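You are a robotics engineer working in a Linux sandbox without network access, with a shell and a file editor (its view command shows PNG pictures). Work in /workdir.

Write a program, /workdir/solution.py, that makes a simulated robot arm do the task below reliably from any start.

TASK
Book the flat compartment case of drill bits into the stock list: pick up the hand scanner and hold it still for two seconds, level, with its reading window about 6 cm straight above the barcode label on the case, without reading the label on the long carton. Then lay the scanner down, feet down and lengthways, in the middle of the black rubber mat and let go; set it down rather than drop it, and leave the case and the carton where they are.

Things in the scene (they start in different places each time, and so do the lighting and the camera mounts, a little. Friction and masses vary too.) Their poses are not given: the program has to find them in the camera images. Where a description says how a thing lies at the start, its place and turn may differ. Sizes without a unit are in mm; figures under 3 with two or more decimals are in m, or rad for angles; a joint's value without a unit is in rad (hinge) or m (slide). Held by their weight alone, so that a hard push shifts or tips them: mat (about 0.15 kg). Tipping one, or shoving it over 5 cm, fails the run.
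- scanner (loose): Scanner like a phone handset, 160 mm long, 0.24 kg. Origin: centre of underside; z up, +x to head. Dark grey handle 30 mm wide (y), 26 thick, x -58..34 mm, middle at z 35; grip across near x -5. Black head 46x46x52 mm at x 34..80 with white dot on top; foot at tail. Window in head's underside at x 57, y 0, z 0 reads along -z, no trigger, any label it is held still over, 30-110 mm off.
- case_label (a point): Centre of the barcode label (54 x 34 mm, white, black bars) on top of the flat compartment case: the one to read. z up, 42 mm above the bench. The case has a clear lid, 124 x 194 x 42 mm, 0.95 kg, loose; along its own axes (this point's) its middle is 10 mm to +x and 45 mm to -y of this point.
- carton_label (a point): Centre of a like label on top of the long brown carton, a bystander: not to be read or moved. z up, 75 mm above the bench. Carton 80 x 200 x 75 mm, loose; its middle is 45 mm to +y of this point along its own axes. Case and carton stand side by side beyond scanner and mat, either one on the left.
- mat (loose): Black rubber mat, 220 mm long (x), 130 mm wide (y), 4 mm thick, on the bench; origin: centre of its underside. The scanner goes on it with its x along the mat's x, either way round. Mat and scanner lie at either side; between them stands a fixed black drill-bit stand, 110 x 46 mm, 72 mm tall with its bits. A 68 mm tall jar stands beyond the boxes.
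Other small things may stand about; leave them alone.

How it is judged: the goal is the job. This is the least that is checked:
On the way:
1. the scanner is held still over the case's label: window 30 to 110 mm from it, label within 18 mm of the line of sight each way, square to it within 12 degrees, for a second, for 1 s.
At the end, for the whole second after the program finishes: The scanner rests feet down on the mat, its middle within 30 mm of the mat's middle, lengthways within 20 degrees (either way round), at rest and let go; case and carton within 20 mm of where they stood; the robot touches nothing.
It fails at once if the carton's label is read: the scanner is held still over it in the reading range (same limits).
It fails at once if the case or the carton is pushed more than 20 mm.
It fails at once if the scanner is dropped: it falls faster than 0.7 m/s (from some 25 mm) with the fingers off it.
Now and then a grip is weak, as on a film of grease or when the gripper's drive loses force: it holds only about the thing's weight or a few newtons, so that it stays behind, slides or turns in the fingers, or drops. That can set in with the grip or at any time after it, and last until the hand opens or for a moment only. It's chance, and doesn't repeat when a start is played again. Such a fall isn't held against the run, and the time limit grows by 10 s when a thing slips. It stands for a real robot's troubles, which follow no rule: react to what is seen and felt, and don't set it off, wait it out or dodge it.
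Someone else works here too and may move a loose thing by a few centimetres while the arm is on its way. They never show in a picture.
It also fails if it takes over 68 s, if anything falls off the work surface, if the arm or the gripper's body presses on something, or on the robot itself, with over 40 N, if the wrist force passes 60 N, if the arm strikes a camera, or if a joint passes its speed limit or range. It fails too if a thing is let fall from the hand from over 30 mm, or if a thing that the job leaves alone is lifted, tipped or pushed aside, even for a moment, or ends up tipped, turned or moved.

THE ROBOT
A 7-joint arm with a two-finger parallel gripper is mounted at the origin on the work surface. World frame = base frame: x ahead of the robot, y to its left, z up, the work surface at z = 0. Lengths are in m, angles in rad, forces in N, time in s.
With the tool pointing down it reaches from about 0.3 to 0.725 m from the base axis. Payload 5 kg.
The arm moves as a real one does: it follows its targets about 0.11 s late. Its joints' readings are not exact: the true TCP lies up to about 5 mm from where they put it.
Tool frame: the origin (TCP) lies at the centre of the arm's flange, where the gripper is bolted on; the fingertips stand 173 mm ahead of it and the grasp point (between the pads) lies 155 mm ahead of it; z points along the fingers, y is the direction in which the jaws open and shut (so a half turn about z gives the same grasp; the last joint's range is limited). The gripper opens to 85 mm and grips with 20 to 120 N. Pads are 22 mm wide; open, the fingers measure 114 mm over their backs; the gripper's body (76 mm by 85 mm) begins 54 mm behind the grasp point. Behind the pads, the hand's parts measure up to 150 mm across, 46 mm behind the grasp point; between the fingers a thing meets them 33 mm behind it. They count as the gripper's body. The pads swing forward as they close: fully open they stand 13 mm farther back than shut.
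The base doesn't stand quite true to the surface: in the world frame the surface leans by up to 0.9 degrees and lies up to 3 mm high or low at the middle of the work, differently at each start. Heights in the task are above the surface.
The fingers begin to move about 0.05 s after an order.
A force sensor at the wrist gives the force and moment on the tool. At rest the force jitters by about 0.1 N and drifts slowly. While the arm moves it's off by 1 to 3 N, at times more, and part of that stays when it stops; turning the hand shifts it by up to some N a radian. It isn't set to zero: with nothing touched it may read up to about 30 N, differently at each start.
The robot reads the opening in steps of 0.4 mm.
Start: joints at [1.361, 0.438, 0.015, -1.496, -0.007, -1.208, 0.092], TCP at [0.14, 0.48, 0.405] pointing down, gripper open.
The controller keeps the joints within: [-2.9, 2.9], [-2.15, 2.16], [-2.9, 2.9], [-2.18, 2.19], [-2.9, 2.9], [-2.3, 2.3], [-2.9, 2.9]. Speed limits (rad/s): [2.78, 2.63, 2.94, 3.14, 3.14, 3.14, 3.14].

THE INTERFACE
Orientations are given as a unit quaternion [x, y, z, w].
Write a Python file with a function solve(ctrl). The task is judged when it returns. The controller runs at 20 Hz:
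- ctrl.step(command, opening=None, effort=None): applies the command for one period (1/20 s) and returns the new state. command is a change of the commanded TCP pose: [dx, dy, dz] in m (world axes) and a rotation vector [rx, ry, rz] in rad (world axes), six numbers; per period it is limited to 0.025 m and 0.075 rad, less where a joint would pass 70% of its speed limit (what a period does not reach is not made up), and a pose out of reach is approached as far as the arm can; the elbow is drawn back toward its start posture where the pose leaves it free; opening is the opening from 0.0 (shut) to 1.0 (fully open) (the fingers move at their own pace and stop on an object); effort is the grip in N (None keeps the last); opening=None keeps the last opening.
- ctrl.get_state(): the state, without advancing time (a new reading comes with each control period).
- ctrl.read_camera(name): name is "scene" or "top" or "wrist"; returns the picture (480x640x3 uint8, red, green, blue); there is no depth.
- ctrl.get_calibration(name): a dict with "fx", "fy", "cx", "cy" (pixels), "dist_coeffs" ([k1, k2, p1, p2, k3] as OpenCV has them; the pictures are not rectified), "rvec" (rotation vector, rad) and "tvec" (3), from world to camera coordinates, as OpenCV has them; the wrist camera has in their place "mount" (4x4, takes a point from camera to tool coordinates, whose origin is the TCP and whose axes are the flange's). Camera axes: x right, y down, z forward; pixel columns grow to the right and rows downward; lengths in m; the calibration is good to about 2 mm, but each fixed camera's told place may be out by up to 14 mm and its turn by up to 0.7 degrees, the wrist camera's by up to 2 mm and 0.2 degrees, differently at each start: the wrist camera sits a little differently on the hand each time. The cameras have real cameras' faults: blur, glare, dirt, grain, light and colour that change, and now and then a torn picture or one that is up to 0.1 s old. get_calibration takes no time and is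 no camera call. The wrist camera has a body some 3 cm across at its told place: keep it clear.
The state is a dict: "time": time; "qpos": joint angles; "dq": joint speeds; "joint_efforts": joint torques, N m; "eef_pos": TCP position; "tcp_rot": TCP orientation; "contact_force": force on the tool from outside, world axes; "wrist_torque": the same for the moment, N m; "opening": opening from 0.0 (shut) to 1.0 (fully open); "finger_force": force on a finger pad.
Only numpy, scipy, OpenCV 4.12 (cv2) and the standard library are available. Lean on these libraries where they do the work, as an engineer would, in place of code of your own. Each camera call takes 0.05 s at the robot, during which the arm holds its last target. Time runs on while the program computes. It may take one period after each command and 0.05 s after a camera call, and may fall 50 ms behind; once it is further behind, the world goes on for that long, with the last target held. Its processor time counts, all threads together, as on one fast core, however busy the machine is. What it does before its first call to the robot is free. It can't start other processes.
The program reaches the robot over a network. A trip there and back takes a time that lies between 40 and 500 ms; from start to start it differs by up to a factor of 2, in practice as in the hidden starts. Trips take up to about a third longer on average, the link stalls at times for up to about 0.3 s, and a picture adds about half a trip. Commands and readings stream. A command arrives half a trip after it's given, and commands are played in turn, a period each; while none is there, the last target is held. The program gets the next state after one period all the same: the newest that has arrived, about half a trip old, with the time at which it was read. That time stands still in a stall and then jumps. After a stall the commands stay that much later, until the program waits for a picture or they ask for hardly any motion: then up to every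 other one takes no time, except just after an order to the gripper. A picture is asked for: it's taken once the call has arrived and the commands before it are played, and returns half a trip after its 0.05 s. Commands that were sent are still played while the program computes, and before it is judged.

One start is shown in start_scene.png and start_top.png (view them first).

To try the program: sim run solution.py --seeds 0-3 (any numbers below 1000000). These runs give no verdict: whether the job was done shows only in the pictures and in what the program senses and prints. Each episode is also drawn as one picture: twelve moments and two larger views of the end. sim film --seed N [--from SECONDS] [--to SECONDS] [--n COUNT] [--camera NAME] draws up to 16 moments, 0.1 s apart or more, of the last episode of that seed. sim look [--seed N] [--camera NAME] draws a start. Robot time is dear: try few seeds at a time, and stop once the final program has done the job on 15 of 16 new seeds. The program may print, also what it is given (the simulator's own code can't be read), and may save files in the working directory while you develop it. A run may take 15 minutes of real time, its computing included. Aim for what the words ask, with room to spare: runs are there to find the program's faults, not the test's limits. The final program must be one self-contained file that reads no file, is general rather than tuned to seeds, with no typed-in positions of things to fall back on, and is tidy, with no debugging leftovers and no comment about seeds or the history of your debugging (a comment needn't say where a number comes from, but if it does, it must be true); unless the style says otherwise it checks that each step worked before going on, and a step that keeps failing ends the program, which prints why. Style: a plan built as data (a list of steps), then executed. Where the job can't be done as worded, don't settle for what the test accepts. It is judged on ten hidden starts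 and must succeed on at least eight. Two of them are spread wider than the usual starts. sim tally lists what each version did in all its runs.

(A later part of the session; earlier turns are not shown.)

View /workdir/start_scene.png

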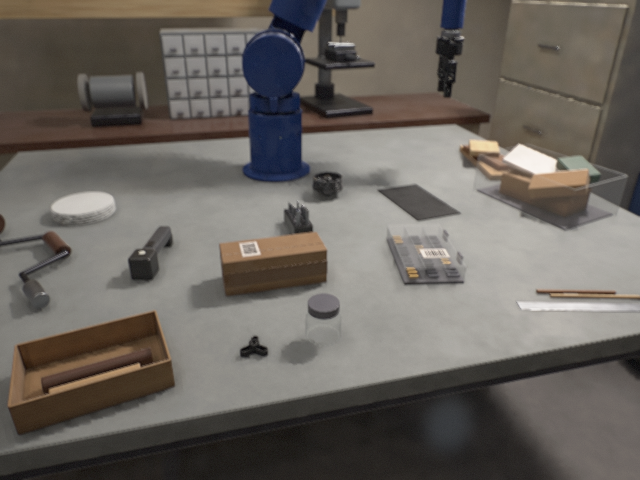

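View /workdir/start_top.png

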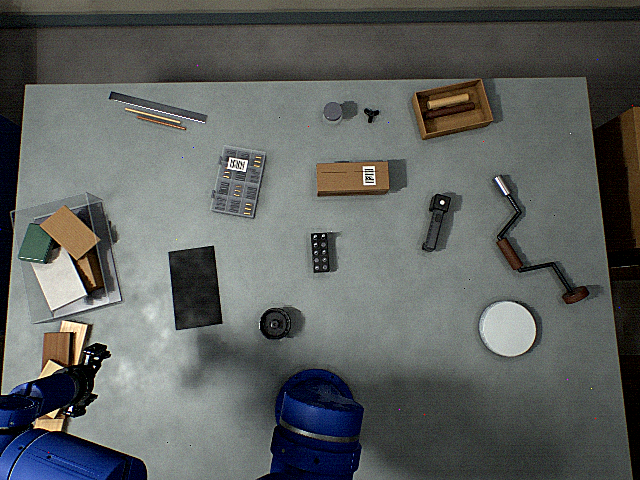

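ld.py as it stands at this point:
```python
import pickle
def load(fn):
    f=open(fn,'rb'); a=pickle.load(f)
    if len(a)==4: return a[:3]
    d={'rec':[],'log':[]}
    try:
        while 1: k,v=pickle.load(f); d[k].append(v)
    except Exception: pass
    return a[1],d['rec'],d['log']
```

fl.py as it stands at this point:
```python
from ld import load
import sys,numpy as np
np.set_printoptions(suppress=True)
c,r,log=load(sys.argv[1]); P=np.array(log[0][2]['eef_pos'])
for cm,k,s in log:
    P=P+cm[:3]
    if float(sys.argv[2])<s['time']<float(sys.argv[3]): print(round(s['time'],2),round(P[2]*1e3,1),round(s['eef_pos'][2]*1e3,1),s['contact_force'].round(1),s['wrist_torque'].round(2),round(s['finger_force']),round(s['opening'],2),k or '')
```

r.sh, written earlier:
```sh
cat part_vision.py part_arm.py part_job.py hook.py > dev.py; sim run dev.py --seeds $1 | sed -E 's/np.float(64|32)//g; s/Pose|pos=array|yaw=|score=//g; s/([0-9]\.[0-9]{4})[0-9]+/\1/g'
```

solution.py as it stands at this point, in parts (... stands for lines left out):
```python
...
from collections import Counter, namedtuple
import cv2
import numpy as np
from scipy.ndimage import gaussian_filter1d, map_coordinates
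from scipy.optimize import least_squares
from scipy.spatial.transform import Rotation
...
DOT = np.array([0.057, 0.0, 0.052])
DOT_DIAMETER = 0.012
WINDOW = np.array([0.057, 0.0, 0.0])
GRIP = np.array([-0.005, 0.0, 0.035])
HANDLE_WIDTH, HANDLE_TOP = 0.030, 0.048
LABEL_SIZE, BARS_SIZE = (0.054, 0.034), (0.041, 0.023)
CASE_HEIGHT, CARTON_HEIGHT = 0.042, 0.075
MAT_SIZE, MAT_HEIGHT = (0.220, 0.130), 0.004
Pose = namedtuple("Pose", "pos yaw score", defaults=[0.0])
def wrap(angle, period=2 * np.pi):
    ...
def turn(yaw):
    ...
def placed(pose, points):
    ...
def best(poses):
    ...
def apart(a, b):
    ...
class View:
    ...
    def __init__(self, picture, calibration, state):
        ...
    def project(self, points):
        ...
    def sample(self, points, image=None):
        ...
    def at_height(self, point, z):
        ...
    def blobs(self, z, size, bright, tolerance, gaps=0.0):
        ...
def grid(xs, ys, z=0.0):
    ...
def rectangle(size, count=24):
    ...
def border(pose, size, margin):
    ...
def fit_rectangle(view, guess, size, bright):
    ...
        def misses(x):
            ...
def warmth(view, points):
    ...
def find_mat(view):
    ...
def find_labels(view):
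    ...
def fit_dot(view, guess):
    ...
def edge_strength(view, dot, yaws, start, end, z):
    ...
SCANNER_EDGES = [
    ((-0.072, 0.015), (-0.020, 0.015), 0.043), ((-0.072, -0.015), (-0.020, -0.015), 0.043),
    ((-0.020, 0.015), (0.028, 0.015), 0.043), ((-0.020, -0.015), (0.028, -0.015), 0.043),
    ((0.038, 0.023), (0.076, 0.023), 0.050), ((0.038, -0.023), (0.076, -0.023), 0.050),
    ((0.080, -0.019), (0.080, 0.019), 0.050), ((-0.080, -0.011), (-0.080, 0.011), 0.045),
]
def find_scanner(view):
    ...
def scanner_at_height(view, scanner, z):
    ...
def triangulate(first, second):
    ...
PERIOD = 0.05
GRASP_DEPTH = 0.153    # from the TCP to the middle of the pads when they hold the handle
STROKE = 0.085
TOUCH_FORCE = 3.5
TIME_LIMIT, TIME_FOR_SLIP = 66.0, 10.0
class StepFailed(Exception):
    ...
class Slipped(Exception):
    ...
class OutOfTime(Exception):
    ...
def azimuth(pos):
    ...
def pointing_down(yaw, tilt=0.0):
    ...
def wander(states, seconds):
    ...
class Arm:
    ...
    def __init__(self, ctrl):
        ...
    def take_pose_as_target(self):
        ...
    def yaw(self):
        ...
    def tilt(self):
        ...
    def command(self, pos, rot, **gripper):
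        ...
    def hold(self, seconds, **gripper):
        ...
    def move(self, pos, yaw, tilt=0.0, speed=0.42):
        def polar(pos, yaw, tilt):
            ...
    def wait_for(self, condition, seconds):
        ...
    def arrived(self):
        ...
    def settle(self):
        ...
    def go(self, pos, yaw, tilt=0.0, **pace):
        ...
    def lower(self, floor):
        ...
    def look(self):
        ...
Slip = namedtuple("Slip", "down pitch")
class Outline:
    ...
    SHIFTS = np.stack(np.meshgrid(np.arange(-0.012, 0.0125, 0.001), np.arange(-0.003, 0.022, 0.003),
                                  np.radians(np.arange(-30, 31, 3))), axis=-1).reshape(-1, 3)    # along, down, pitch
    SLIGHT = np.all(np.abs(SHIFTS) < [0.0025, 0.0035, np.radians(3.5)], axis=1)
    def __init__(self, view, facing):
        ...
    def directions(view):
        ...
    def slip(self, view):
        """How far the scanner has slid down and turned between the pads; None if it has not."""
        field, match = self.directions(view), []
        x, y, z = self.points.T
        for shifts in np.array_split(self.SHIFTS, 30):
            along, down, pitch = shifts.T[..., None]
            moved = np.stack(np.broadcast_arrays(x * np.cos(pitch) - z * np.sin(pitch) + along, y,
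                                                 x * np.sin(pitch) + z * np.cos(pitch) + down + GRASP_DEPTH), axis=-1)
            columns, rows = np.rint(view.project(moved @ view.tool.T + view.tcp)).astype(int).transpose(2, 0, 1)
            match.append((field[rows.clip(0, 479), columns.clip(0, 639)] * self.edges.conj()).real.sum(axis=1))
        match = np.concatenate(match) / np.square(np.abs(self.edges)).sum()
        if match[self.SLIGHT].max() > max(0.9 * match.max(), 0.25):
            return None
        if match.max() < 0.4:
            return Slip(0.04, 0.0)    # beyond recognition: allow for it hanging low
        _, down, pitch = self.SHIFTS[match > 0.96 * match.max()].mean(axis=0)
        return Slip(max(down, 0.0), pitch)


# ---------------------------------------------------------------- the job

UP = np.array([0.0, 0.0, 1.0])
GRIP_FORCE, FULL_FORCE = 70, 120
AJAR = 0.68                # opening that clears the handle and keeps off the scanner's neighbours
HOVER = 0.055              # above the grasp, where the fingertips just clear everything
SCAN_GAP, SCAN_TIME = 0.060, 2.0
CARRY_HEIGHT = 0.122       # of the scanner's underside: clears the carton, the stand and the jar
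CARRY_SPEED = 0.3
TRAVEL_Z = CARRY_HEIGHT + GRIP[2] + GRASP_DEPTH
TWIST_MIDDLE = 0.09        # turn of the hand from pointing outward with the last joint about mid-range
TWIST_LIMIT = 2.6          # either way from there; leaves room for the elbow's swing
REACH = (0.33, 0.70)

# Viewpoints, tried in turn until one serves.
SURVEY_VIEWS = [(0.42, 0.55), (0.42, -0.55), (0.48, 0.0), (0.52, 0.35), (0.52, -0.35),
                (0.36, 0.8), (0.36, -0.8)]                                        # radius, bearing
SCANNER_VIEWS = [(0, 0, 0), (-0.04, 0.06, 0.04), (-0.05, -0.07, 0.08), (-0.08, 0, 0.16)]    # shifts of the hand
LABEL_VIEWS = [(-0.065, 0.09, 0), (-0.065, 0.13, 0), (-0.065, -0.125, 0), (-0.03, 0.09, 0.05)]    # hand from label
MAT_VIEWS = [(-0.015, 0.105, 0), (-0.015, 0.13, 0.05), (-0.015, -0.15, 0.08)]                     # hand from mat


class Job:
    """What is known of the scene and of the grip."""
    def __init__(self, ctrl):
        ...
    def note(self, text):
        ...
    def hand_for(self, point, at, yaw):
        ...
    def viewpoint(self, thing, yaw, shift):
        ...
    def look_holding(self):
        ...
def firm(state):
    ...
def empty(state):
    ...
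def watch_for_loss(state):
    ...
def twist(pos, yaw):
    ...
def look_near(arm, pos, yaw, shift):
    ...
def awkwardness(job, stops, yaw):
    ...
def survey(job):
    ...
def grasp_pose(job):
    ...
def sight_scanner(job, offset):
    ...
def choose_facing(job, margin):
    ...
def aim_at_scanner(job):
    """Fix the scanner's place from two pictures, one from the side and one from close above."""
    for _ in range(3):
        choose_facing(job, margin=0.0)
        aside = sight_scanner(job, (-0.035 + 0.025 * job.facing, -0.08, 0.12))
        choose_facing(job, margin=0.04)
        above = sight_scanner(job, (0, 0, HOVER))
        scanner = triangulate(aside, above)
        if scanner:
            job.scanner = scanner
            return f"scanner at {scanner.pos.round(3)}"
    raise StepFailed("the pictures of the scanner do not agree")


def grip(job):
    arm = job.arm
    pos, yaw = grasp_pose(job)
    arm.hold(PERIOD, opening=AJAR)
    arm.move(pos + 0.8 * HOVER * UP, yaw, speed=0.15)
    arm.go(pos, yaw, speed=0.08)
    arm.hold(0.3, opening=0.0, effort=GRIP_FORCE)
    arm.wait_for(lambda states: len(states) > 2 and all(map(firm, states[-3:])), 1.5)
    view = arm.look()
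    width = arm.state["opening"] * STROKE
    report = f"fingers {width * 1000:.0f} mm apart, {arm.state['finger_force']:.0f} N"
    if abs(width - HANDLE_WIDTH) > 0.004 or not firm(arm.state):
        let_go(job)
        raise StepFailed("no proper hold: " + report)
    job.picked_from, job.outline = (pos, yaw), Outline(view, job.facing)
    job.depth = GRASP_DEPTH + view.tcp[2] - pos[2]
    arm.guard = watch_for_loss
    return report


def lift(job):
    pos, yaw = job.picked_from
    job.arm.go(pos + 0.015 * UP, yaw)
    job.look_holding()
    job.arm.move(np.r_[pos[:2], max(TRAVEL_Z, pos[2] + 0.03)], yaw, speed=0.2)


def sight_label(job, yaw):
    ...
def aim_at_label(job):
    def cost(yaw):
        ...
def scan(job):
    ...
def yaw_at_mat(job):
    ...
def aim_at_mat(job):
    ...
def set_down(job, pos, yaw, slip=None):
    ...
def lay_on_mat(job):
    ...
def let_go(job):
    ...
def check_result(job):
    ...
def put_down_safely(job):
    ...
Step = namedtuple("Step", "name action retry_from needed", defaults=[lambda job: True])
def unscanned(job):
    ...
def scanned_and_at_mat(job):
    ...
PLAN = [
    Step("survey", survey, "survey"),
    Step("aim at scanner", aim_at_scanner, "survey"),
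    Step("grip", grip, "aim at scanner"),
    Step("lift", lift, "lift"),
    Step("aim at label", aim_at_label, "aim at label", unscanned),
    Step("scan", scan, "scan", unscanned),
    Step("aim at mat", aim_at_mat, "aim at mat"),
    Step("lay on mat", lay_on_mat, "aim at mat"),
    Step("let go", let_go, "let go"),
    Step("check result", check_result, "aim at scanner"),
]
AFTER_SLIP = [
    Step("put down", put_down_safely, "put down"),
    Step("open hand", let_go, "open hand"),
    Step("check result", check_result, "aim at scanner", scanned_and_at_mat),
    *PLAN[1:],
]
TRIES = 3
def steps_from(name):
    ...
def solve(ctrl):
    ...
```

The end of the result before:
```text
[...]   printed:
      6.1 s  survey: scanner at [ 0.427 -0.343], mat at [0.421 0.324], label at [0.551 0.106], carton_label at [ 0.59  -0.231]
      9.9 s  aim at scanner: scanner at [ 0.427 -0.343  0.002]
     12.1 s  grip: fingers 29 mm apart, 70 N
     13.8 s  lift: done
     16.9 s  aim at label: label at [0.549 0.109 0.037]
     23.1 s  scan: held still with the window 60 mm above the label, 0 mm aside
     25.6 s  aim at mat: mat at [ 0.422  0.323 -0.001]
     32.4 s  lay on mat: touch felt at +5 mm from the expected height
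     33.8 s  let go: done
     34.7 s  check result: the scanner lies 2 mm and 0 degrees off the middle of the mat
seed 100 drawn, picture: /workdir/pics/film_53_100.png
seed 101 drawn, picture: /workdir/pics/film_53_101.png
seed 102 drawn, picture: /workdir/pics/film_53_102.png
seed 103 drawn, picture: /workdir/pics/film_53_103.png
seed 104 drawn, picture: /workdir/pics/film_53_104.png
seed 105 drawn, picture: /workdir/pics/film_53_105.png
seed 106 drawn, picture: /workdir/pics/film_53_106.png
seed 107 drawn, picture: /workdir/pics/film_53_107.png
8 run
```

```bash
cd /workdir; sim film --seed 105 --from 8.3 --to 12.8 --n 8 --camera wrist; python3 - <<'E'
from ld import load
import glob,numpy as np
for f in sorted(glob.glob('data/r22[01]*.pkl')):
    log=load(f)[2]
    if not log: continue
    F=np.array([l[2]['contact_force'] for l in log]); n=np.linalg.norm(F-F[0],axis=1); i=n.argmax()
    if n[i]>20: print(f,round(n[i]),round(log[i][2]['time'],2))
E
```

```text
picture: /workdir/pics/part_2_105.png
data/r220085982.pkl 58 13.53
data/r220085994.pkl 21 12.86
data/r220151628.pkl 23 12.28
data/r220159583.pkl 20 30.46
data/r220578695.pkl 28 13.43
data/r220578703.pkl 45 11.71
data/r220652358.pkl 75 64.05
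data/r220912042.pkl 37 43.59
data/r220962077.pkl 55 13.1
data/r221141649.pkl 55 14.23
data/r221334044.pkl 54 14.11
data/r221396542.pkl 37 34.77
```

```bash
cd /workdir; python3 fl.py data/r220962077.pkl 12.3 13.9; echo; python3 fl.py data/r220578703.pkl 11.2 12.4;  echo; python3 fl.py data/r220912042.pkl 43.2 43.9
```

View /workdir/pics/part_2_105.png

```text
12.35 192.2 200.7 [ 1.8 -1.8  4.4] [-0.02 -0.09 -0.  ] 0 0.68 
12.4 192.0 197.5 [ 1.7 -0.7  4.8] [-0.02 -0.1  -0.01] 0 0.68 
12.43 192.0 195.6 [ 2.3 -1.   3.9] [-0.02 -0.07  0.  ] 0 0.68 
12.48 192.0 193.4 [ 1.6 -1.6  3.9] [-0.03 -0.09 -0.01] 0 0.68 
12.56 192.0 191.8 [ 1.3 -1.3  3.6] [-0.03 -0.09 -0.02] 0 0.68 
12.6 192.0 191.6 [ 1.3 -1.4  3.2] [-0.03 -0.09 -0.01] 0 0.68 
12.65 192.0 191.7 [ 1.9 -1.2  3.4] [-0.03 -0.09 -0.01] 0 0.68 
12.7 192.0 191.7 [ 1.9 -1.   3.6] [-0.02 -0.09 -0.01] 0 0.68 
12.75 192.0 191.8 [ 2.  -0.7  3.7] [-0.03 -0.08  0.  ] 0 0.68 
12.8 192.0 191.8 [ 1.8 -0.9  3.8] [-0.02 -0.09 -0.  ] 0 0.68 {'opening': 0.0, 'effort': 70}
12.85 192.0 191.8 [ 2.  -0.8  3.7] [-0.02 -0.09 -0.01] 0 0.68 
12.9 192.0 191.9 [ 1.9 -0.6  3.7] [-0.02 -0.11 -0.01] 0 0.67 
12.94 192.0 191.9 [ 2.1 -0.5  3.7] [-0.01 -0.08 -0.02] 0 0.61 
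13.01 192.0 191.9 [ 2.  -1.   3.6] [-0.03 -0.08 -0.01] 0 0.5 
13.06 192.0 192.0 [0.3 1.3 9.6] [0.92 0.2  0.02] 3 0.41 
13.1 192.0 192.1 [-11.2  -4.7  57.5] [-0.71  2.26  0.32] 61 0.34 
13.15 192.0 192.2 [-1.7  0.9 30.7] [0.24 0.58 0.06] 70 0.34 
13.2 192.0 192.2 [ 2.7  1.1 15.8] [ 0.29 -0.13  0.07] 68 0.34 
13.43 193.0 192.2 [ 2.1 -1.1  1.3] [-0.04 -0.09 -0.01] 46 0.34 
13.47 196.8 192.3 [ 1.9 -1.2  0.7] [-0.06 -0.05 -0.02] 41 0.34 
13.53 202.2 192.5 [ 2.1 -1.1  1.2] [-0.05 -0.05 -0.02] 40 0.34 
13.58 206.0 192.8 [ 1.2 -1.3  0.6] [-0.05 -0.06 -0.02] 40 0.34 
13.63 207.0 193.0 [ 3.2 -0.2  1.2] [ 0.03 -0.17 -0.01] 40 0.34 
13.68 207.0 194.1 [ 2.2 -1.1  0.9] [ 0.01 -0.08 -0.  ] 40 0.34 
13.73 207.0 197.1 [ 1.8 -1.6  1. ] [-0.09  0.   -0.03] 39 0.34 
13.78 207.0 201.0 [ 0.7 -1.3  0.2] [-0.06 -0.04 -0.02] 75 0.34 
13.83 207.0 204.7 [ 1.3 -2.1  2. ] [-0.02 -0.07 -0.01] 75 0.34 
13.88 207.0 207.0 [ 1.5 -1.   2.2] [-0.02 -0.06 -0.03] 75 0.34 

11.21 193.9 192.8 [-3.5  2.7 -0.7] [-0.06 -0.06  0.01] 0 0.68 
11.26 193.9 192.8 [-3.4  2.7 -0.5] [-0.06 -0.09  0.02] 0 0.68 
11.3 193.9 192.8 [-3.1  2.7 -0.5] [-0.06 -0.07  0.02] 0 0.68 
11.35 193.9 192.8 [-3.1  2.7 -0.4] [-0.08 -0.07  0.  ] 0 0.68 {'opening': 0.0, 'effort': 70}
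11.41 193.9 192.8 [-3.2  2.7 -0.3] [-0.07 -0.07  0.01] 0 0.68 
11.46 193.9 192.7 [-3.3  2.6 -0.4] [-0.06 -0.06  0.01] 0 0.68 
11.51 193.9 192.7 [-3.1  2.6 -0.3] [-0.07 -0.09  0.01] 0 0.67 
11.55 193.9 192.5 [-3.1  2.7 -0.5] [-0.07 -0.08  0.01] 0 0.61 
11.61 193.9 192.3 [-3.3  3.1 -0.4] [-0.05 -0.06  0.  ] 0 0.51 
11.66 193.9 192.2 [-3.3  2.7 -0.7] [-0.06 -0.08  0.01] 0 0.42 
11.71 193.9 192.3 [-11.8  10.8  42.7] [ 1.01  1.36 -0.1 ] 65 0.34 
11.75 193.9 192.5 [-4.1  3.2 -1.7] [-0.03  0.02  0.02] 69 0.34 
11.81 193.9 192.7 [-3.   2.4 -2.5] [-0.07 -0.08  0.01] 69 0.34 
11.84 193.9 192.9 [-3.   2.5 -2.4] [-0.07 -0.12  0.02] 69 0.34 
11.9 193.9 193.2 [-3.7  2.4 -2.8] [-0.07 -0.11  0.01] 69 0.34 
12.19 194.9 194.1 [-3.6  2.6 -2.5] [-0.07 -0.1   0.01] 69 0.34 
12.24 198.7 194.2 [-3.4  2.6 -2.3] [-0.07 -0.11  0.02] 69 0.34 
12.29 204.1 194.2 [-3.3  2.5 -2.5] [-0.07 -0.11  0.03] 69 0.34 
12.34 207.9 194.3 [-3.7  2.4 -2.9] [-0.05 -0.11  0.01] 69 0.34 
12.39 208.9 195.0 [-3.1  2.3 -3.2] [-0.07 -0.09  0.01] 69 0.34 

43.23 189.6 191.3 [-5.3  2.1  5.8] [-0.18 -0.22 -0.02] 74 0.34 
43.29 189.3 191.0 [-5.3  2.8  6.1] [-0.16 -0.23 -0.01] 74 0.34 
43.33 189.0 190.8 [-5.5  2.4  6. ] [-0.18 -0.23 -0.02] 74 0.34 
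43.38 188.7 190.5 [-6.6  2.1  8.2] [-0.17 -0.15 -0.  ] 74 0.34 
43.44 188.4 190.2 [-9.2  2.3 13.6] [-0.19 -0.03  0.01] 75 0.34 
43.48 190.7 190.0 [-11.5   1.8  17.3] [-0.19  0.1  -0.01] 75 0.34 
43.52 190.7 189.8 [-13.7   1.6  21.4] [-0.2   0.23  0.01] 76 0.34 {'opening': 0.68}
43.59 190.7 189.7 [-17.6   3.   42.6] [-0.03  0.64  0.  ] 79 0.34 
43.62 190.7 189.7 [-16.5   3.7  39.2] [ 0.12  0.49 -0.  ] 79 0.34 
43.67 190.7 189.6 [-5.3  2.7  8.3] [-0.12 -0.3  -0.01] 0 0.36 
43.74 190.7 189.7 [-5.3  2.7  8.2] [-0.13 -0.3  -0.02] 0 0.48 
43.78 190.7 189.7 [-5.2  2.4  7.9] [-0.15 -0.27 -0.03] 0 0.55 
43.83 190.7 189.7 [-5.4  2.3  8.2] [-0.16 -0.28 -0.02] 0 0.63 
43.88 190.7 189.7 [-5.2  2.7  8.1] [-0.16 -0.27 -0.01] 0 0.68
```

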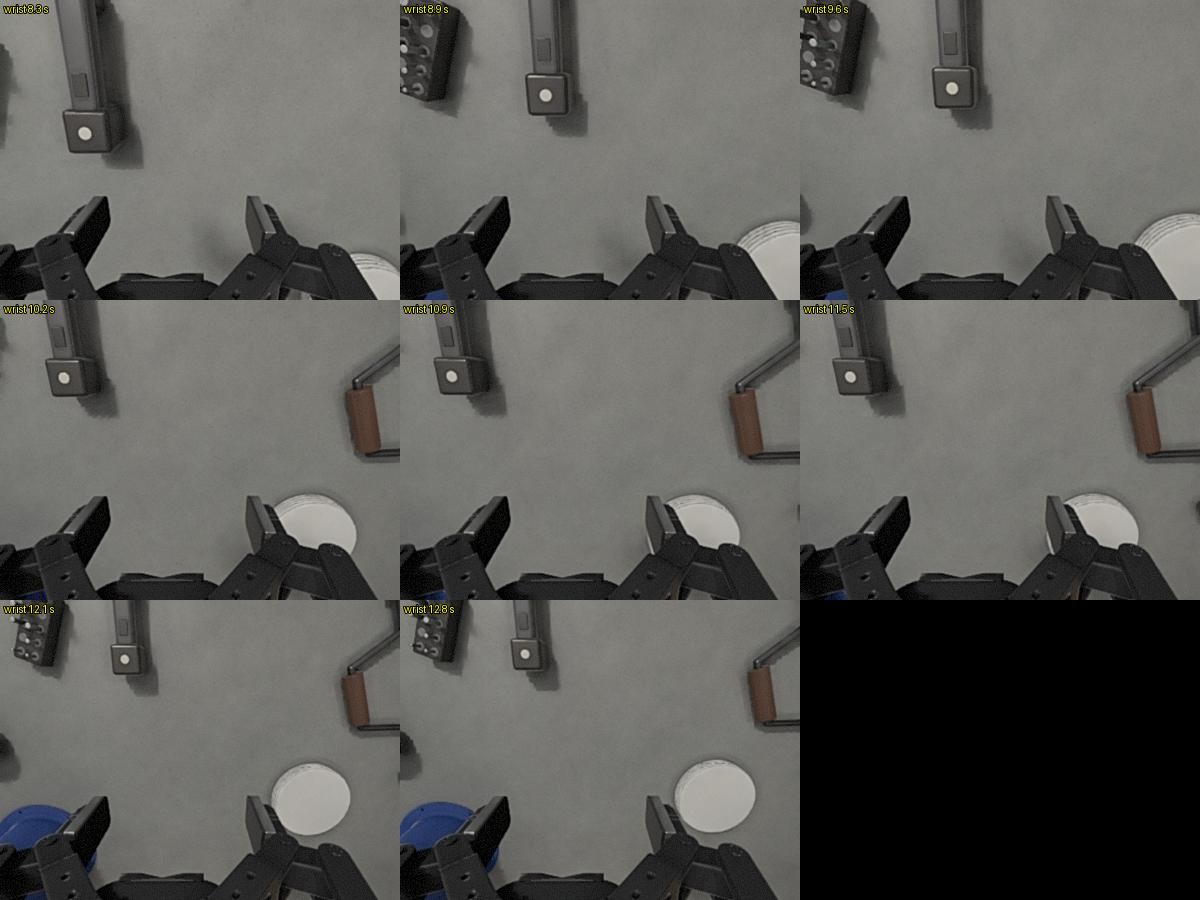

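```bash
cd /workdir; python3 - <<'E'
def rep(s,a,b):
    assert a in s,a
    return s.replace(a,b)
s=open('part_job.py').read()
s=rep(s,"[(0, 0, 0), (-0.04, 0.06, 0.04), (-0.05, -0.07, 0.08), (-0.08, 0, 0.16)]","[(0, 0, 0), (0.02, 0.05, 0.05), (-0.04, -0.05, 0.08), (0.01, 0, 0.16)]")
s=rep(s,"(-0.035 + 0.025 * job.facing, -0.08, 0.12)","(0.0 if job.facing > 0 else -0.04, -0.09, 0.14)")
s=rep(s,"GRIP_FORCE, FULL_FORCE = 70, 120","LIGHT_FORCE, GRIP_FORCE, FULL_FORCE = 20, 70, 120")
s=rep(s,'''    arm.hold(0.3, opening=0.0, effort=GRIP_FORCE)
''','''    arm.hold(0.45, opening=0.0, effort=LIGHT_FORCE)    # shut hard, the pads would knock it against the bench
    for effort in np.linspace(LIGHT_FORCE, GRIP_FORCE, 6)[1:]:
        arm.hold(PERIOD, opening=0.0, effort=effort)
''')
open('part_job.py','w').write(s)
E
cat part_vision.py part_arm.py part_hand.py part_job.py > solution.py; bash r.sh 102,105,32 > o.txt 2>&1; cat o.txt; for f in $(grep -o 'data/r.*pkl' o.txt|sort -u); do python3 - $f <<'E'
from ld import load
import sys,numpy as np
log=load(sys.argv[1])[2]; i=[j for j,l in enumerate(log) if l[1].get('opening')==0][0]
F0=log[i][2]['contact_force']; print([(round(l[2]['contact_force'][2]-F0[2]),round(l[2]['finger_force'])) for l in log[i:i+26]])
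E
done
```

```text
seed 102: ran (38.32 s, 1.87 s of it while the program computed)
  peaks (forces smoothed over 0.04 s; joint_speed as a share of its limit): {'wrist_N': 41.88, 'joint_speed': 0.3}; upsets: ['scanner was moved 26 mm at 10.3 s']
  printed:
    data/r221664115.pkl
      8.5 s  survey: scanner at [ 0.374 -0.227], mat at [0.525 0.195], label at [ 0.634 -0.056], carton_label at [0.744 0.217]
     13.0 s  aim at scanner: scanner at [ 0.35  -0.217 -0.007]
     15.6 s  grip: fingers 29 mm apart, 66 N
     17.6 s  lift: done
     20.2 s  aim at label: label at [ 0.634 -0.056  0.035]
     25.6 s  scan: held still with the window 60 mm above the label, 1 mm aside
     28.0 s  aim at mat: mat at [0.527 0.197 0.002]
     34.6 s  lay on mat: touch felt at -0 mm from the expected height
     36.0 s  let go: done
     36.9 s  check result: the scanner lies 4 mm and 0 degrees off the middle of the mat
seed 105: ran (36.62 s, 1.57 s of it while the program computed)
  peaks (forces smoothed over 0.04 s; joint_speed as a share of its limit): {'wrist_N': 22.55, 'joint_speed': 0.39}; upsets: ['scanner was moved 29 mm at 7.4 s']
  printed:
    data/r221664120.pkl
      5.7 s  survey: scanner at [ 0.448 -0.175], mat at [0.503 0.148], label at [ 0.659 -0.262], carton_label at [0.707 0.227]
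      9.5 s  aim at scanner: scanner at [ 0.473 -0.157  0.004]
     12.3 s  grip: fingers 29 mm apart, 69 N
     14.1 s  lift: done
     16.5 s  aim at label: label at [ 0.664 -0.259  0.043]
     22.9 s  scan: held still with the window 60 mm above the label, 2 mm aside
     26.6 s  aim at mat: mat at [0.503 0.148 0.004]
     32.9 s  lay on mat: touch felt at +6 mm from the expected height
     34.3 s  let go: done
     35.1 s  check result: the scanner lies 4 mm and 0 degrees off the middle of the mat
seed 32: ran (37.77 s, 1.58 s of it while the program computed)
  peaks (forces smoothed over 0.04 s; joint_speed as a share of its limit): {'wrist_N': 9.33, 'joint_speed': 0.29}
  printed:
    data/r221664126.pkl
      5.9 s  survey: scanner at [0.374 0.324], mat at [ 0.495 -0.243], label at [0.63  0.216], carton_label at [ 0.683 -0.185]
     11.5 s  aim at scanner: scanner at [0.375 0.323 0.002]
     14.1 s  grip: fingers 29 mm apart, 71 N
     15.9 s  lift: done
     19.1 s  aim at label: label at [0.629 0.217 0.043]
     24.8 s  scan: held still with the window 61 mm above the label, 0 mm aside
     28.1 s  aim at mat: mat at [ 0.495 -0.243  0.002]
     34.0 s  lay on mat: touch felt at +6 mm from the expected height
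     35.4 s  let go: done
     36.3 s  check result: the scanner lies 3 mm and 0 degrees off the middle of the mat
seed 32 drawn, picture: /workdir/pics/film_56_32.png
seed 102 drawn, picture: /workdir/pics/film_56_102.png
seed 105 drawn, picture: /workdir/pics/film_56_105.png
3 run
[(0, 0), (0, 0), (0, 0), (0, 0), (0, 0), (0, 0), (13, 21), (17, 21), (17, 21), (17, 21), (22, 30), (22, 29), (26, 39), (31, 48), (41, 66), (41, 66), (41, 66), (41, 66), (41, 66), (41, 66), (2, 69), (-3, 69), (-4, 69), (-3, 69), (-2, 69), (-2, 69)]
[(0, 0), (0, 0), (0, 0), (0, 0), (0, 0), (0, 0), (0, 0), (0, 0), (0, 0), (0, 0), (5, 20), (11, 21), (10, 21), (10, 21), (19, 30), (24, 38), (12, 48), (21, 69), (22, 69), (10, 68), (-3, 69), (-3, 69), (-4, 69), (-4, 69), (-2, 69), (-1, 69)]
[(0, 0), (0, 0), (0, 0), (0, 0), (0, 0), (0, 0), (0, 0), (4, 20), (1, 20), (-1, 20), (-3, 20), (-3, 32), (-3, 43), (-3, 52), (-3, 61), (-3, 71), (-3, 71), (-3, 71), (-3, 71), (-3, 71), (-3, 71), (-4, 71), (-4, 71), (-4, 71), (-3, 71), (-2, 71)]
```

```bash
cd /workdir; python3 - <<'E'
def rep(s,a,b):
    assert a in s,a
    return s.replace(a,b)
s=open('part_job.py').read()
a=s.index("    arm.hold(0.45, opening=0.0"); b=s.index("    arm.wait_for(lambda states: len(states) > 2")
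s=s[:a]+'''    # The pads swing forward as they squeeze: shut them lightly, then rise a little while tightening.
    arm.hold(0.25, opening=0.0, effort=LIGHT_FORCE)
    job.depth = GRASP_DEPTH + arm.state["eef_pos"][2] - pos[2]
    for effort in np.linspace(LIGHT_FORCE, GRIP_FORCE, 8):
        arm.command(arm.pos + 0.0004 * UP, arm.rot, opening=0.0, effort=effort)
'''+s[b:]
s=rep(s,"    job.depth = GRASP_DEPTH + view.tcp[2] - pos[2]\n","")
s=rep(s,"job.arm.go(pos + 0.015 * UP, yaw)","job.arm.go(pos + 0.018 * UP, yaw)")
open('part_job.py','w').write(s)
E
cat part_vision.py part_arm.py part_hand.py part_job.py > solution.py; sim run solution.py --seeds 102 | head -6;  sim run solution.py --seeds 200-215 > f2.txt; cat f2.txt
```

```text
seed 102: ran (37.46 s, 1.82 s of it while the program computed)
  peaks (forces smoothed over 0.04 s; joint_speed as a share of its limit): {'wrist_N': 23.16, 'joint_speed': 0.3}; upsets: ['scanner was moved 26 mm at 10.1 s']
  printed:
      8.2 s  survey: scanner at [ 0.374 -0.227], mat at [0.525 0.195], label at [ 0.634 -0.056], carton_label at [0.744 0.219]
     12.8 s  aim at scanner: scanner at [ 0.35  -0.216 -0.007]
     15.3 s  grip: fingers 29 mm apart, 70 N
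seed 200: ran (44.65 s, 2.41 s of it while the program computed)
  peaks (forces smoothed over 0.04 s; joint_speed as a share of its limit): {'wrist_N': 14.36, 'joint_speed': 0.31}
  printed:
      6.0 s  survey: scanner at [ 0.397 -0.186], mat at [0.466 0.311], label at [0.581 0.1  ], carton_label at [ 0.655 -0.213]
      9.9 s  aim at scanner: scanner at [ 0.396 -0.183 -0.006]
     12.4 s  grip: fingers 29 mm apart, 70 N
     14.3 s  lift: done
     21.2 s  aim at label: label at [0.582 0.099 0.041]
     30.4 s  scan: held still with the window 61 mm above the label, 1 mm aside
     33.9 s  aim at mat: mat at [ 0.468  0.311 -0.001]
     40.8 s  lay on mat: touch felt at +0 mm from the expected height
     42.3 s  let go: done
     43.2 s  check result: the scanner lies 3 mm and 0 degrees off the middle of the mat
seed 201: ran (38.07 s, 1.64 s of it while the program computed)
  peaks (forces smoothed over 0.04 s; joint_speed as a share of its limit): {'wrist_N': 24.5, 'joint_speed': 0.4}
  printed:
      6.3 s  survey: scanner at [ 0.364 -0.23 ], mat at [0.465 0.219], label at [0.693 0.146], carton_label at [ 0.612 -0.228]
     10.1 s  aim at scanner: scanner at [ 0.363 -0.229 -0.007]
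     12.7 s  grip: fingers 29 mm apart, 70 N
     14.6 s  lift: done
     17.7 s  aim at label: label at [0.693 0.148 0.044]
     24.3 s  scan: held still with the window 59 mm above the label, 1 mm aside
     27.7 s  aim at mat: mat at [ 0.465  0.22  -0.   ]
     34.3 s  lay on mat: touch felt at +4 mm from the expected height
     35.7 s  let go: done
     36.6 s  check result: the scanner lies 2 mm and 0 degrees off the middle of the mat
seed 202: ran (35.2 s, 1.62 s of it while the program computed)
  peaks (forces smoothed over 0.04 s; joint_speed as a share of its limit): {'wrist_N': 32.25, 'joint_speed': 0.33}
  printed:
      5.7 s  survey: scanner at [ 0.306 -0.322], mat at [0.398 0.284], label at [ 0.564 -0.208], carton_label at [0.609 0.091]
     10.1 s  aim at scanner: scanner at [ 0.305 -0.322 -0.004]
     12.6 s  grip: fingers 29 mm apart, 70 N
     14.5 s  lift: done
     16.6 s  aim at label: label at [ 0.564 -0.21   0.037]
     21.9 s  scan: held still with the window 60 mm above the label, 1 mm aside
     25.4 s  aim at mat: mat at [0.398 0.287 0.   ]
     31.4 s  lay on mat: touch felt at +4 mm from the expected height
     32.8 s  let go: done
     33.8 s  check result: the scanner lies 3 mm and 0 degrees off the middle of the mat
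seed 203: ran (38.47 s, 1.66 s of it while the program computed)
  peaks (forces smoothed over 0.04 s; joint_speed as a share of its limit): {'wrist_N': 8.66, 'joint_speed': 0.43}; upsets: ['scanner was moved 23 mm at 9.1 s']
  printed:
      6.3 s  survey: scanner at [ 0.518 -0.263], mat at [0.331 0.266], label at [0.695 0.157], carton_label at [ 0.689 -0.266]
     11.8 s  aim at scanner: scanner at [ 0.507 -0.241  0.002]
     14.4 s  grip: fingers 29 mm apart, 70 N
     16.2 s  lift: done
     20.5 s  aim at label: label at [0.695 0.159 0.041]
     26.1 s  scan: held still with the window 60 mm above the label, 2 mm aside
     28.8 s  aim at mat: mat at [ 0.331  0.267 -0.001]
     34.8 s  lay on mat: touch felt at +6 mm from the expected height
     36.2 s  let go: done
     37.0 s  check result: the scanner lies 0 mm and 0 degrees off the middle of the mat
seed 204: ran (34.91 s, 1.32 s of it while the program computed)
  peaks (forces smoothed over 0.04 s; joint_speed as a share of its limit): {'wrist_N': 10.12, 'joint_speed': 0.35}
  printed:
      6.2 s  survey: scanner at [ 0.455 -0.259], mat at [0.374 0.199], label at [0.631 0.214], carton_label at [ 0.611 -0.286]
     10.3 s  aim at scanner: scanner at [ 0.455 -0.26   0.003]
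     12.9 s  grip: fingers 29 mm apart, 70 N
     14.8 s  lift: done
     18.7 s  aim at label: label at [0.629 0.215 0.041]
     24.1 s  scan: held still with the window 60 mm above the label, 1 mm aside
     25.9 s  aim at mat: mat at [0.373 0.2   0.003]
     31.1 s  lay on mat: touch felt at +10 mm from the expected height
     32.5 s  let go: done
     33.5 s  check result: the scanner lies 2 mm and 0 degrees off the middle of the mat
seed 205: ran (37.03 s, 1.57 s of it while the program computed)
  peaks (forces smoothed over 0.04 s; joint_speed as a share of its limit): {'wrist_N': 11.85, 'joint_speed': 0.42}; upsets: ['scanner was moved 21 mm at 8.0 s']
  printed:
      6.3 s  survey: scanner at [ 0.304 -0.311], mat at [0.327 0.323], label at [0.574 0.16 ], carton_label at [ 0.661 -0.241]
     10.4 s  aim at scanner: scanner at [ 0.302 -0.332 -0.001]
     13.0 s  grip: fingers 29 mm apart, 70 N
     14.8 s  lift: done
     18.4 s  aim at label: label at [0.573 0.161 0.042]
     24.3 s  scan: held still with the window 60 mm above the label, 0 mm aside
     27.0 s  aim at mat: mat at [0.327 0.322 0.005]
     33.3 s  lay on mat: touch felt at +3 mm from the expected height
     34.7 s  let go: done
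     35.6 s  check result: the scanner lies 2 mm and 0 degrees off the middle of the mat
seed 206: ran (34.52 s, 1.88 s of it while the program computed)
  peaks (forces smoothed over 0.04 s; joint_speed as a share of its limit): {'wrist_N': 10.02, 'joint_speed': 0.29}; upsets: ['scanner was moved 22 mm at 8.0 s']
  printed:
      6.1 s  survey: scanner at [ 0.421 -0.21 ], mat at [0.436 0.273], label at [0.61  0.152], carton_label at [ 0.638 -0.17 ]
     10.2 s  aim at scanner: scanner at [ 0.411 -0.191  0.   ]
     13.1 s  grip: fingers 29 mm apart, 70 N
     14.9 s  lift: done
     18.0 s  aim at label: label at [0.611 0.153 0.039]
     23.4 s  scan: held still with the window 60 mm above the label, 0 mm aside
     25.6 s  aim at mat: mat at [ 0.437  0.273 -0.003]
     30.8 s  lay on mat: touch felt at +9 mm from the expected height
     32.2 s  let go: done
     33.0 s  check result: the scanner lies 1 mm and 0 degrees off the middle of the mat
seed 207: ran (38.69 s, 4.04 s of it while the program computed)
  peaks (forces smoothed over 0.04 s; joint_speed as a share of its limit): {'wrist_N': 15.32, 'joint_speed': 0.29}; upsets: ['scanner was moved 16 mm at 7.6 s']
  printed:
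      6.1 s  survey: scanner at [ 0.46  -0.204], mat at [0.38 0.2 ], label at [ 0.669 -0.205], carton_label at [0.623 0.125]
     10.1 s  aim at scanner: scanner at [ 0.475 -0.203  0.003]
     12.6 s  grip: fingers 29 mm apart, 70 N
     14.5 s  lift: done
     22.0 s  aim at label FAILED: the case's label is not in sight
     29.7 s  aim at label FAILED: the case's label is not in sight
     37.1 s  aim at label FAILED: the case's label is not in sight
     37.1 s  giving up: 'aim at label' failed 3 times
seed 208: ran (37.57 s, 1.81 s of it while the program computed)
  peaks (forces smoothed over 0.04 s; joint_speed as a share of its limit): {'wrist_N': 13.59, 'joint_speed': 0.44}
  printed:
      6.0 s  survey: scanner at [ 0.456 -0.127], mat at [0.46  0.192], label at [ 0.672 -0.036], carton_label at [0.676 0.161]
     10.9 s  aim at scanner: scanner at [ 0.452 -0.124  0.003]
     13.7 s  grip: fingers 29 mm apart, 70 N
     15.6 s  lift: done
     18.3 s  aim at label: label at [ 0.671 -0.032  0.04 ]
     23.8 s  scan: held still with the window 60 mm above the label, 0 mm aside
     26.4 s  aim at mat: mat at [0.461 0.194 0.007]
     33.5 s  lay on mat: touch felt at +4 mm from the expected height
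     35.0 s  let go: done
     36.1 s  check result: the scanner lies 3 mm and 0 degrees off the middle of the mat
seed 209: ran (38.25 s, 1.62 s of it while the program computed)
  peaks (forces smoothed over 0.04 s; joint_speed as a share of its limit): {'wrist_N': 11.38, 'joint_speed': 0.32}
  printed:
      6.1 s  survey: scanner at [0.432 0.387], mat at [ 0.432 -0.357], label at [ 0.671 -0.11 ], carton_label at [0.645 0.141]
     11.1 s  aim at scanner: scanner at [0.432 0.387 0.002]
     13.7 s  grip: fingers 29 mm apart, 70 N
     15.7 s  lift: done
     19.0 s  aim at label: label at [ 0.669 -0.108  0.041]
     25.2 s  scan: held still with the window 60 mm above the label, 0 mm aside
     27.6 s  aim at mat: mat at [ 0.433 -0.357  0.006]
     34.6 s  lay on mat: touch felt at +5 mm from the expected height
     36.0 s  let go: done
     36.8 s  check result: the scanner lies 1 mm and 0 degrees off the middle of the mat
seed 210: ran (37.67 s, 1.61 s of it while the program computed)
  peaks (forces smoothed over 0.04 s; joint_speed as a share of its limit): {'wrist_N': 15.08, 'joint_speed': 0.29}; upsets: ['scanner was moved 23 mm at 8.7 s']
  printed:
      6.2 s  survey: scanner at [0.447 0.298], mat at [ 0.299 -0.337], label at [ 0.605 -0.235], carton_label at [0.641 0.158]
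     11.2 s  aim at scanner: scanner at [ 0.428  0.287 -0.004]
     13.7 s  grip: fingers 29 mm apart, 70 N
     15.5 s  lift: done
     18.8 s  aim at label: label at [ 0.604 -0.236  0.041]
     24.4 s  scan: held still with the window 61 mm above the label, 0 mm aside
     27.1 s  aim at mat: mat at [ 0.299 -0.336  0.003]
     33.5 s  lay on mat: touch felt at +4 mm from the expected height
     35.0 s  let go: done
     36.2 s  check result: the scanner lies 5 mm and 0 degrees off the middle of the mat
seed 211: ran (37.16 s, 1.52 s of it while the program computed)
  peaks (forces smoothed over 0.04 s; joint_speed as a share of its limit): {'wrist_N': 10.37, 'joint_speed': 0.29}; upsets: ['scanner was moved 22 mm at 7.7 s']
  printed:
      5.8 s  survey: scanner at [ 0.497 -0.354], mat at [0.373 0.385], label at [ 0.656 -0.256], carton_label at [0.685 0.123]
     11.2 s  aim at scanner: scanner at [ 0.518 -0.346 -0.005]
     13.8 s  grip: fingers 29 mm apart, 70 N
     15.5 s  lift: done
     17.6 s  aim at label: label at [ 0.655 -0.255  0.036]
     22.9 s  scan: held still with the window 60 mm above the label, 1 mm aside
     27.2 s  aim at mat: mat at [0.375 0.386 0.004]
     33.4 s  lay on mat: touch felt at +3 mm from the expected height
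     34.8 s  let go: done
     35.7 s  check result: the scanner lies 3 mm and 0 degrees off the middle of the mat
seed 212: ran (37.08 s, 1.39 s of it while the program computed)
  peaks (forces smoothed over 0.04 s; joint_speed as a share of its limit): {'wrist_N': 15.38, 'joint_speed': 0.31}
  printed:
      5.7 s  survey: scanner at [0.391 0.136], mat at [ 0.299 -0.306], label at [0.653 0.045], carton_label at [ 0.615 -0.241]
     11.4 s  aim at scanner: scanner at [0.395 0.138 0.001]
     14.0 s  grip: fingers 29 mm apart, 70 N
     15.8 s  lift: done
     18.6 s  aim at label: label at [0.655 0.048 0.045]
     24.1 s  scan: held still with the window 62 mm above the label, 0 mm aside
     27.3 s  aim at mat: mat at [ 0.299 -0.307  0.004]
     33.4 s  lay on mat: touch felt at +4 mm from the expected height
     34.8 s  let go: done
     35.6 s  check result: the scanner lies 1 mm and 0 degrees off the middle of the mat
seed 213: ran (38.28 s, 1.67 s of it while the program computed)
  peaks (forces smoothed over 0.04 s; joint_speed as a share of its limit): {'wrist_N': 15.71, 'joint_speed': 0.29}
  printed:
      6.3 s  survey: scanner at [0.348 0.396], mat at [ 0.33  -0.331], label at [0.599 0.219], carton_label at [ 0.645 -0.269]
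     12.1 s  aim at scanner: scanner at [ 0.348  0.398 -0.   ]
     14.7 s  grip: fingers 29 mm apart, 70 N
     16.5 s  lift: done
     19.2 s  aim at label: label at [0.599 0.219 0.051]
     24.6 s  scan: held still with the window 59 mm above the label, 0 mm aside
     28.2 s  aim at mat: mat at [ 0.329 -0.331  0.001]
     34.3 s  lay on mat: touch felt at +4 mm from the expected height
     35.7 s  let go: done
     36.8 s  check result: the scanner lies 2 mm and 0 degrees off the middle of the mat
seed 214: ran (34.27 s, 1.61 s of it while the program computed)
  peaks (forces smoothed over 0.04 s; joint_speed as a share of its limit): {'wrist_N': 29.17, 'joint_speed': 0.38}; upsets: ['scanner was moved 24 mm at 7.7 s']
  printed:
      6.0 s  survey: scanner at [ 0.472 -0.188], mat at [0.464 0.191], label at [0.692 0.152], carton_label at [ 0.664 -0.209]
      9.9 s  aim at scanner: scanner at [ 0.488 -0.207  0.   ]
     12.6 s  grip: fingers 29 mm apart, 70 N
     14.6 s  lift: done
     17.7 s  aim at label: label at [0.699 0.154 0.046]
     23.2 s  scan: held still with the window 60 mm above the label, 2 mm aside
     25.0 s  aim at mat: mat at [0.464 0.192 0.002]
     30.5 s  lay on mat: touch felt at +9 mm from the expected height
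     31.9 s  let go: done
     32.8 s  check result: the scanner lies 2 mm and 0 degrees off the middle of the mat
seed 215: ran (34.64 s, 1.49 s of it while the program computed)
  peaks (forces smoothed over 0.04 s; joint_speed as a share of its limit): {'wrist_N': 9.21, 'joint_speed': 0.29}; upsets: ['scanner was moved 25 mm at 7.2 s']
  printed:
      5.7 s  survey: scanner at [ 0.511 -0.289], mat at [0.409 0.211], label at [0.666 0.163], carton_label at [ 0.66  -0.181]
      9.7 s  aim at scanner: scanner at [ 0.496 -0.272  0.003]
     12.3 s  grip: fingers 29 mm apart, 70 N
     14.1 s  lift: done
     17.7 s  aim at label: label at [0.665 0.164 0.036]
     23.1 s  scan: held still with the window 61 mm above the label, 0 mm aside
     25.2 s  aim at mat: mat at [0.409 0.21  0.001]
     30.6 s  lay on mat: touch felt at +8 mm from the expected height
     32.0 s  let go: done
     33.1 s  check result: the scanner lies 3 mm and 1 degrees off the middle of the mat
seed 200 drawn, picture: /workdir/pics/film_73_200.png
seed 201 drawn, picture: /workdir/pics/film_73_201.png
seed 202 drawn, picture: /workdir/pics/film_73_202.png
seed 203 drawn, picture: /workdir/pics/film_73_203.png
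seed 204 drawn, picture: /workdir/pics/film_73_204.png
seed 205 drawn, picture: /workdir/pics/film_73_205.png
seed 206 drawn, picture: /workdir/pics/film_73_206.png
seed 207 drawn, picture: /workdir/pics/film_73_207.png
seed 208 drawn, picture: /workdir/pics/film_73_208.png
seed 209 drawn, picture: /workdir/pics/film_73_209.png
seed 210 drawn, picture: /workdir/pics/film_73_210.png
seed 211 drawn, picture: /workdir/pics/film_73_211.png
seed 212 drawn, picture: /workdir/pics/film_73_212.png
seed 213 drawn, picture: /workdir/pics/film_73_213.png
seed 214 drawn, picture: /workdir/pics/film_73_214.png
seed 215 drawn, picture: /workdir/pics/film_73_215.png
16 run
```

```bash
cd /workdir; sim film --seed 207 --from 16.3 --to 22 --n 8 --camera wrist; sim film --seed 209 --from 21.5 --to 37.5 --n 8 --camera scene; sim tally | tail -8; grep -n -i -E "dbg|seed|open\(" solution.py
```

```text
picture: /workdir/pics/part_3_207.png
picture: /workdir/pics/part_4_209.png
version 8, dev.py: 8 runs, on seeds 20-27; peak wrist force 44 N, highest fall 1 mm, largest shift of a thing to be left alone 0 mm
version 9, dev.py: 8 runs, on seeds 23-24,28-33; peak wrist force 32 N, highest fall 0 mm, largest shift of a thing to be left alone 0 mm
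version 10, dev.py: 1 runs, on seeds 11; peak wrist force 38 N, highest fall 9 mm, largest shift of a thing to be left alone 0 mm
version 11, dev.py: 1 runs, on seeds 0; peak wrist force 9 N, highest fall 1 mm, largest shift of a thing to be left alone 0 mm
version 12, dev.py: 2 runs, on seeds 3,11; peak wrist force 34 N, highest fall 0 mm, largest shift of a thing to be left alone 0 mm
version 13, solution.py: 8 runs, on seeds 100-107; peak wrist force 41 N, highest fall 0 mm, largest shift of a thing to be left alone 0 mm
version 14, dev.py: 3 runs, on seeds 32,102,105; peak wrist force 42 N, highest fall 0 mm, largest shift of a thing to be left alone 0 mm
version 15, solution.py as it stands: 17 runs, on seeds 102,200-215; peak wrist force 32 N, highest fall 0 mm, largest shift of a thing to be left alone 0 mm
```

View /workdir/pics/part_3_207.png

View /workdir/pics/part_4_209.png

```bash
cd /workdir; sim tally | head -9
```

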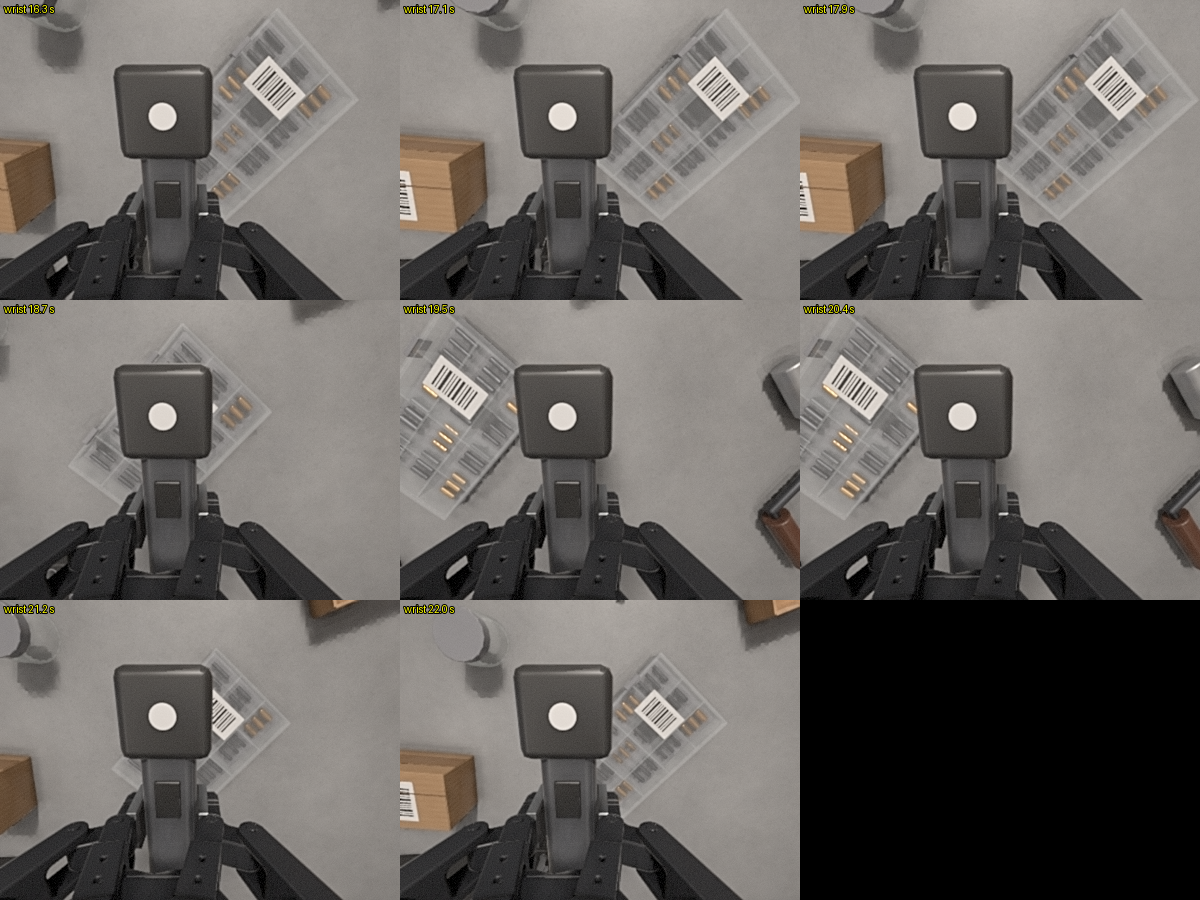

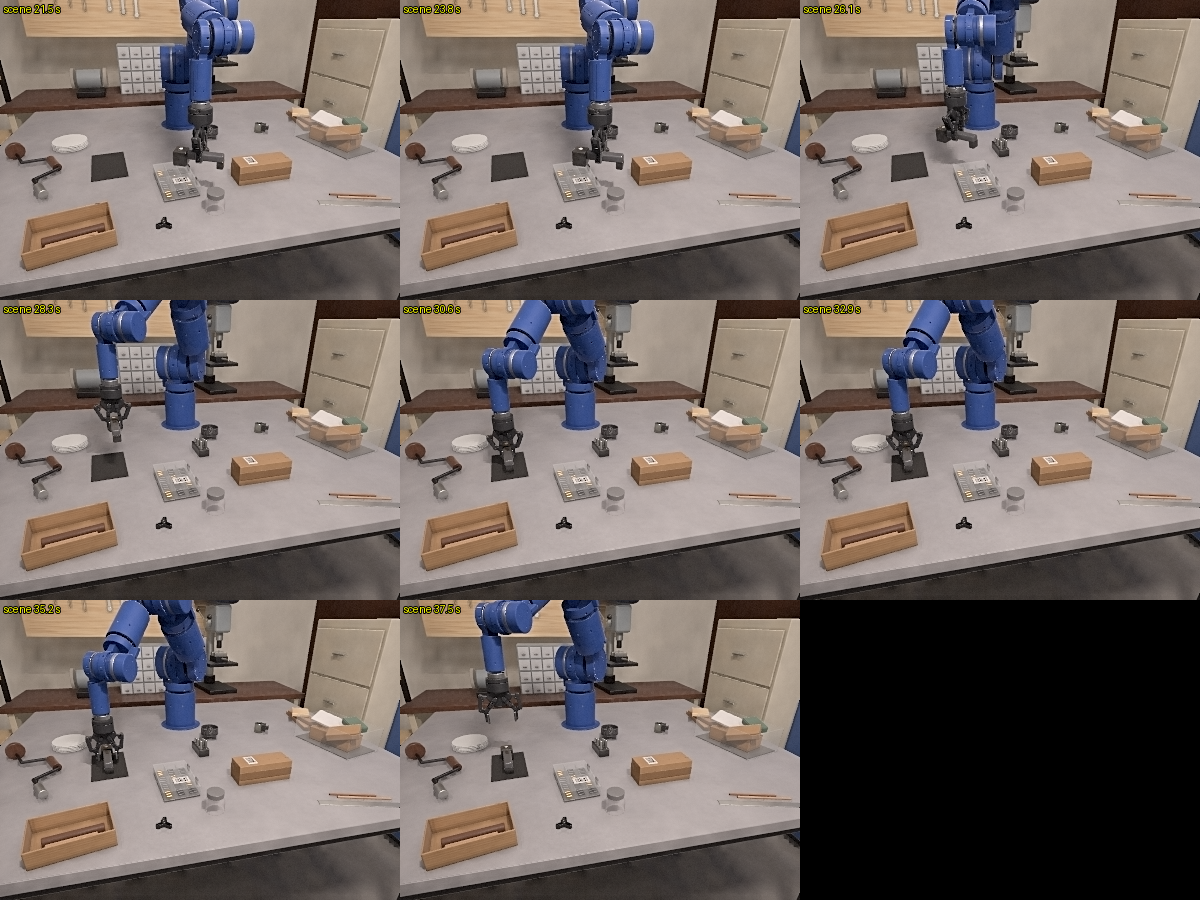

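```text
versions 1-3: 6 runs
version 4, dev.py: 4 runs, on seeds 0-3; peak wrist force 69 N, highest fall 0 mm, largest shift of a thing to be left alone 0 mm
version 5, dev.py: 1 runs, on seeds 0; peak wrist force 1 N, highest fall 0 mm, largest shift of a thing to be left alone 0 mm
version 6, dev.py: 6 runs, on seeds 0-5; peak wrist force 55 N, highest fall 0 mm, largest shift of a thing to be left alone 0 mm
version 7, dev.py: 8 runs, on seeds 0,6-12; peak wrist force 29 N, highest fall 0 mm, largest shift of a thing to be left alone 0 mm
version 8, dev.py: 8 runs, on seeds 20-27; peak wrist force 44 N, highest fall 1 mm, largest shift of a thing to be left alone 0 mm
version 9, dev.py: 8 runs, on seeds 23-24,28-33; peak wrist force 32 N, highest fall 0 mm, largest shift of a thing to be left alone 0 mm
version 10, dev.py: 1 runs, on seeds 11; peak wrist force 38 N, highest fall 9 mm, largest shift of a thing to be left alone 0 mm
version 11, dev.py: 1 runs, on seeds 0; peak wrist force 9 N, highest fall 1 mm, largest shift of a thing to be left alone 0 mm
```

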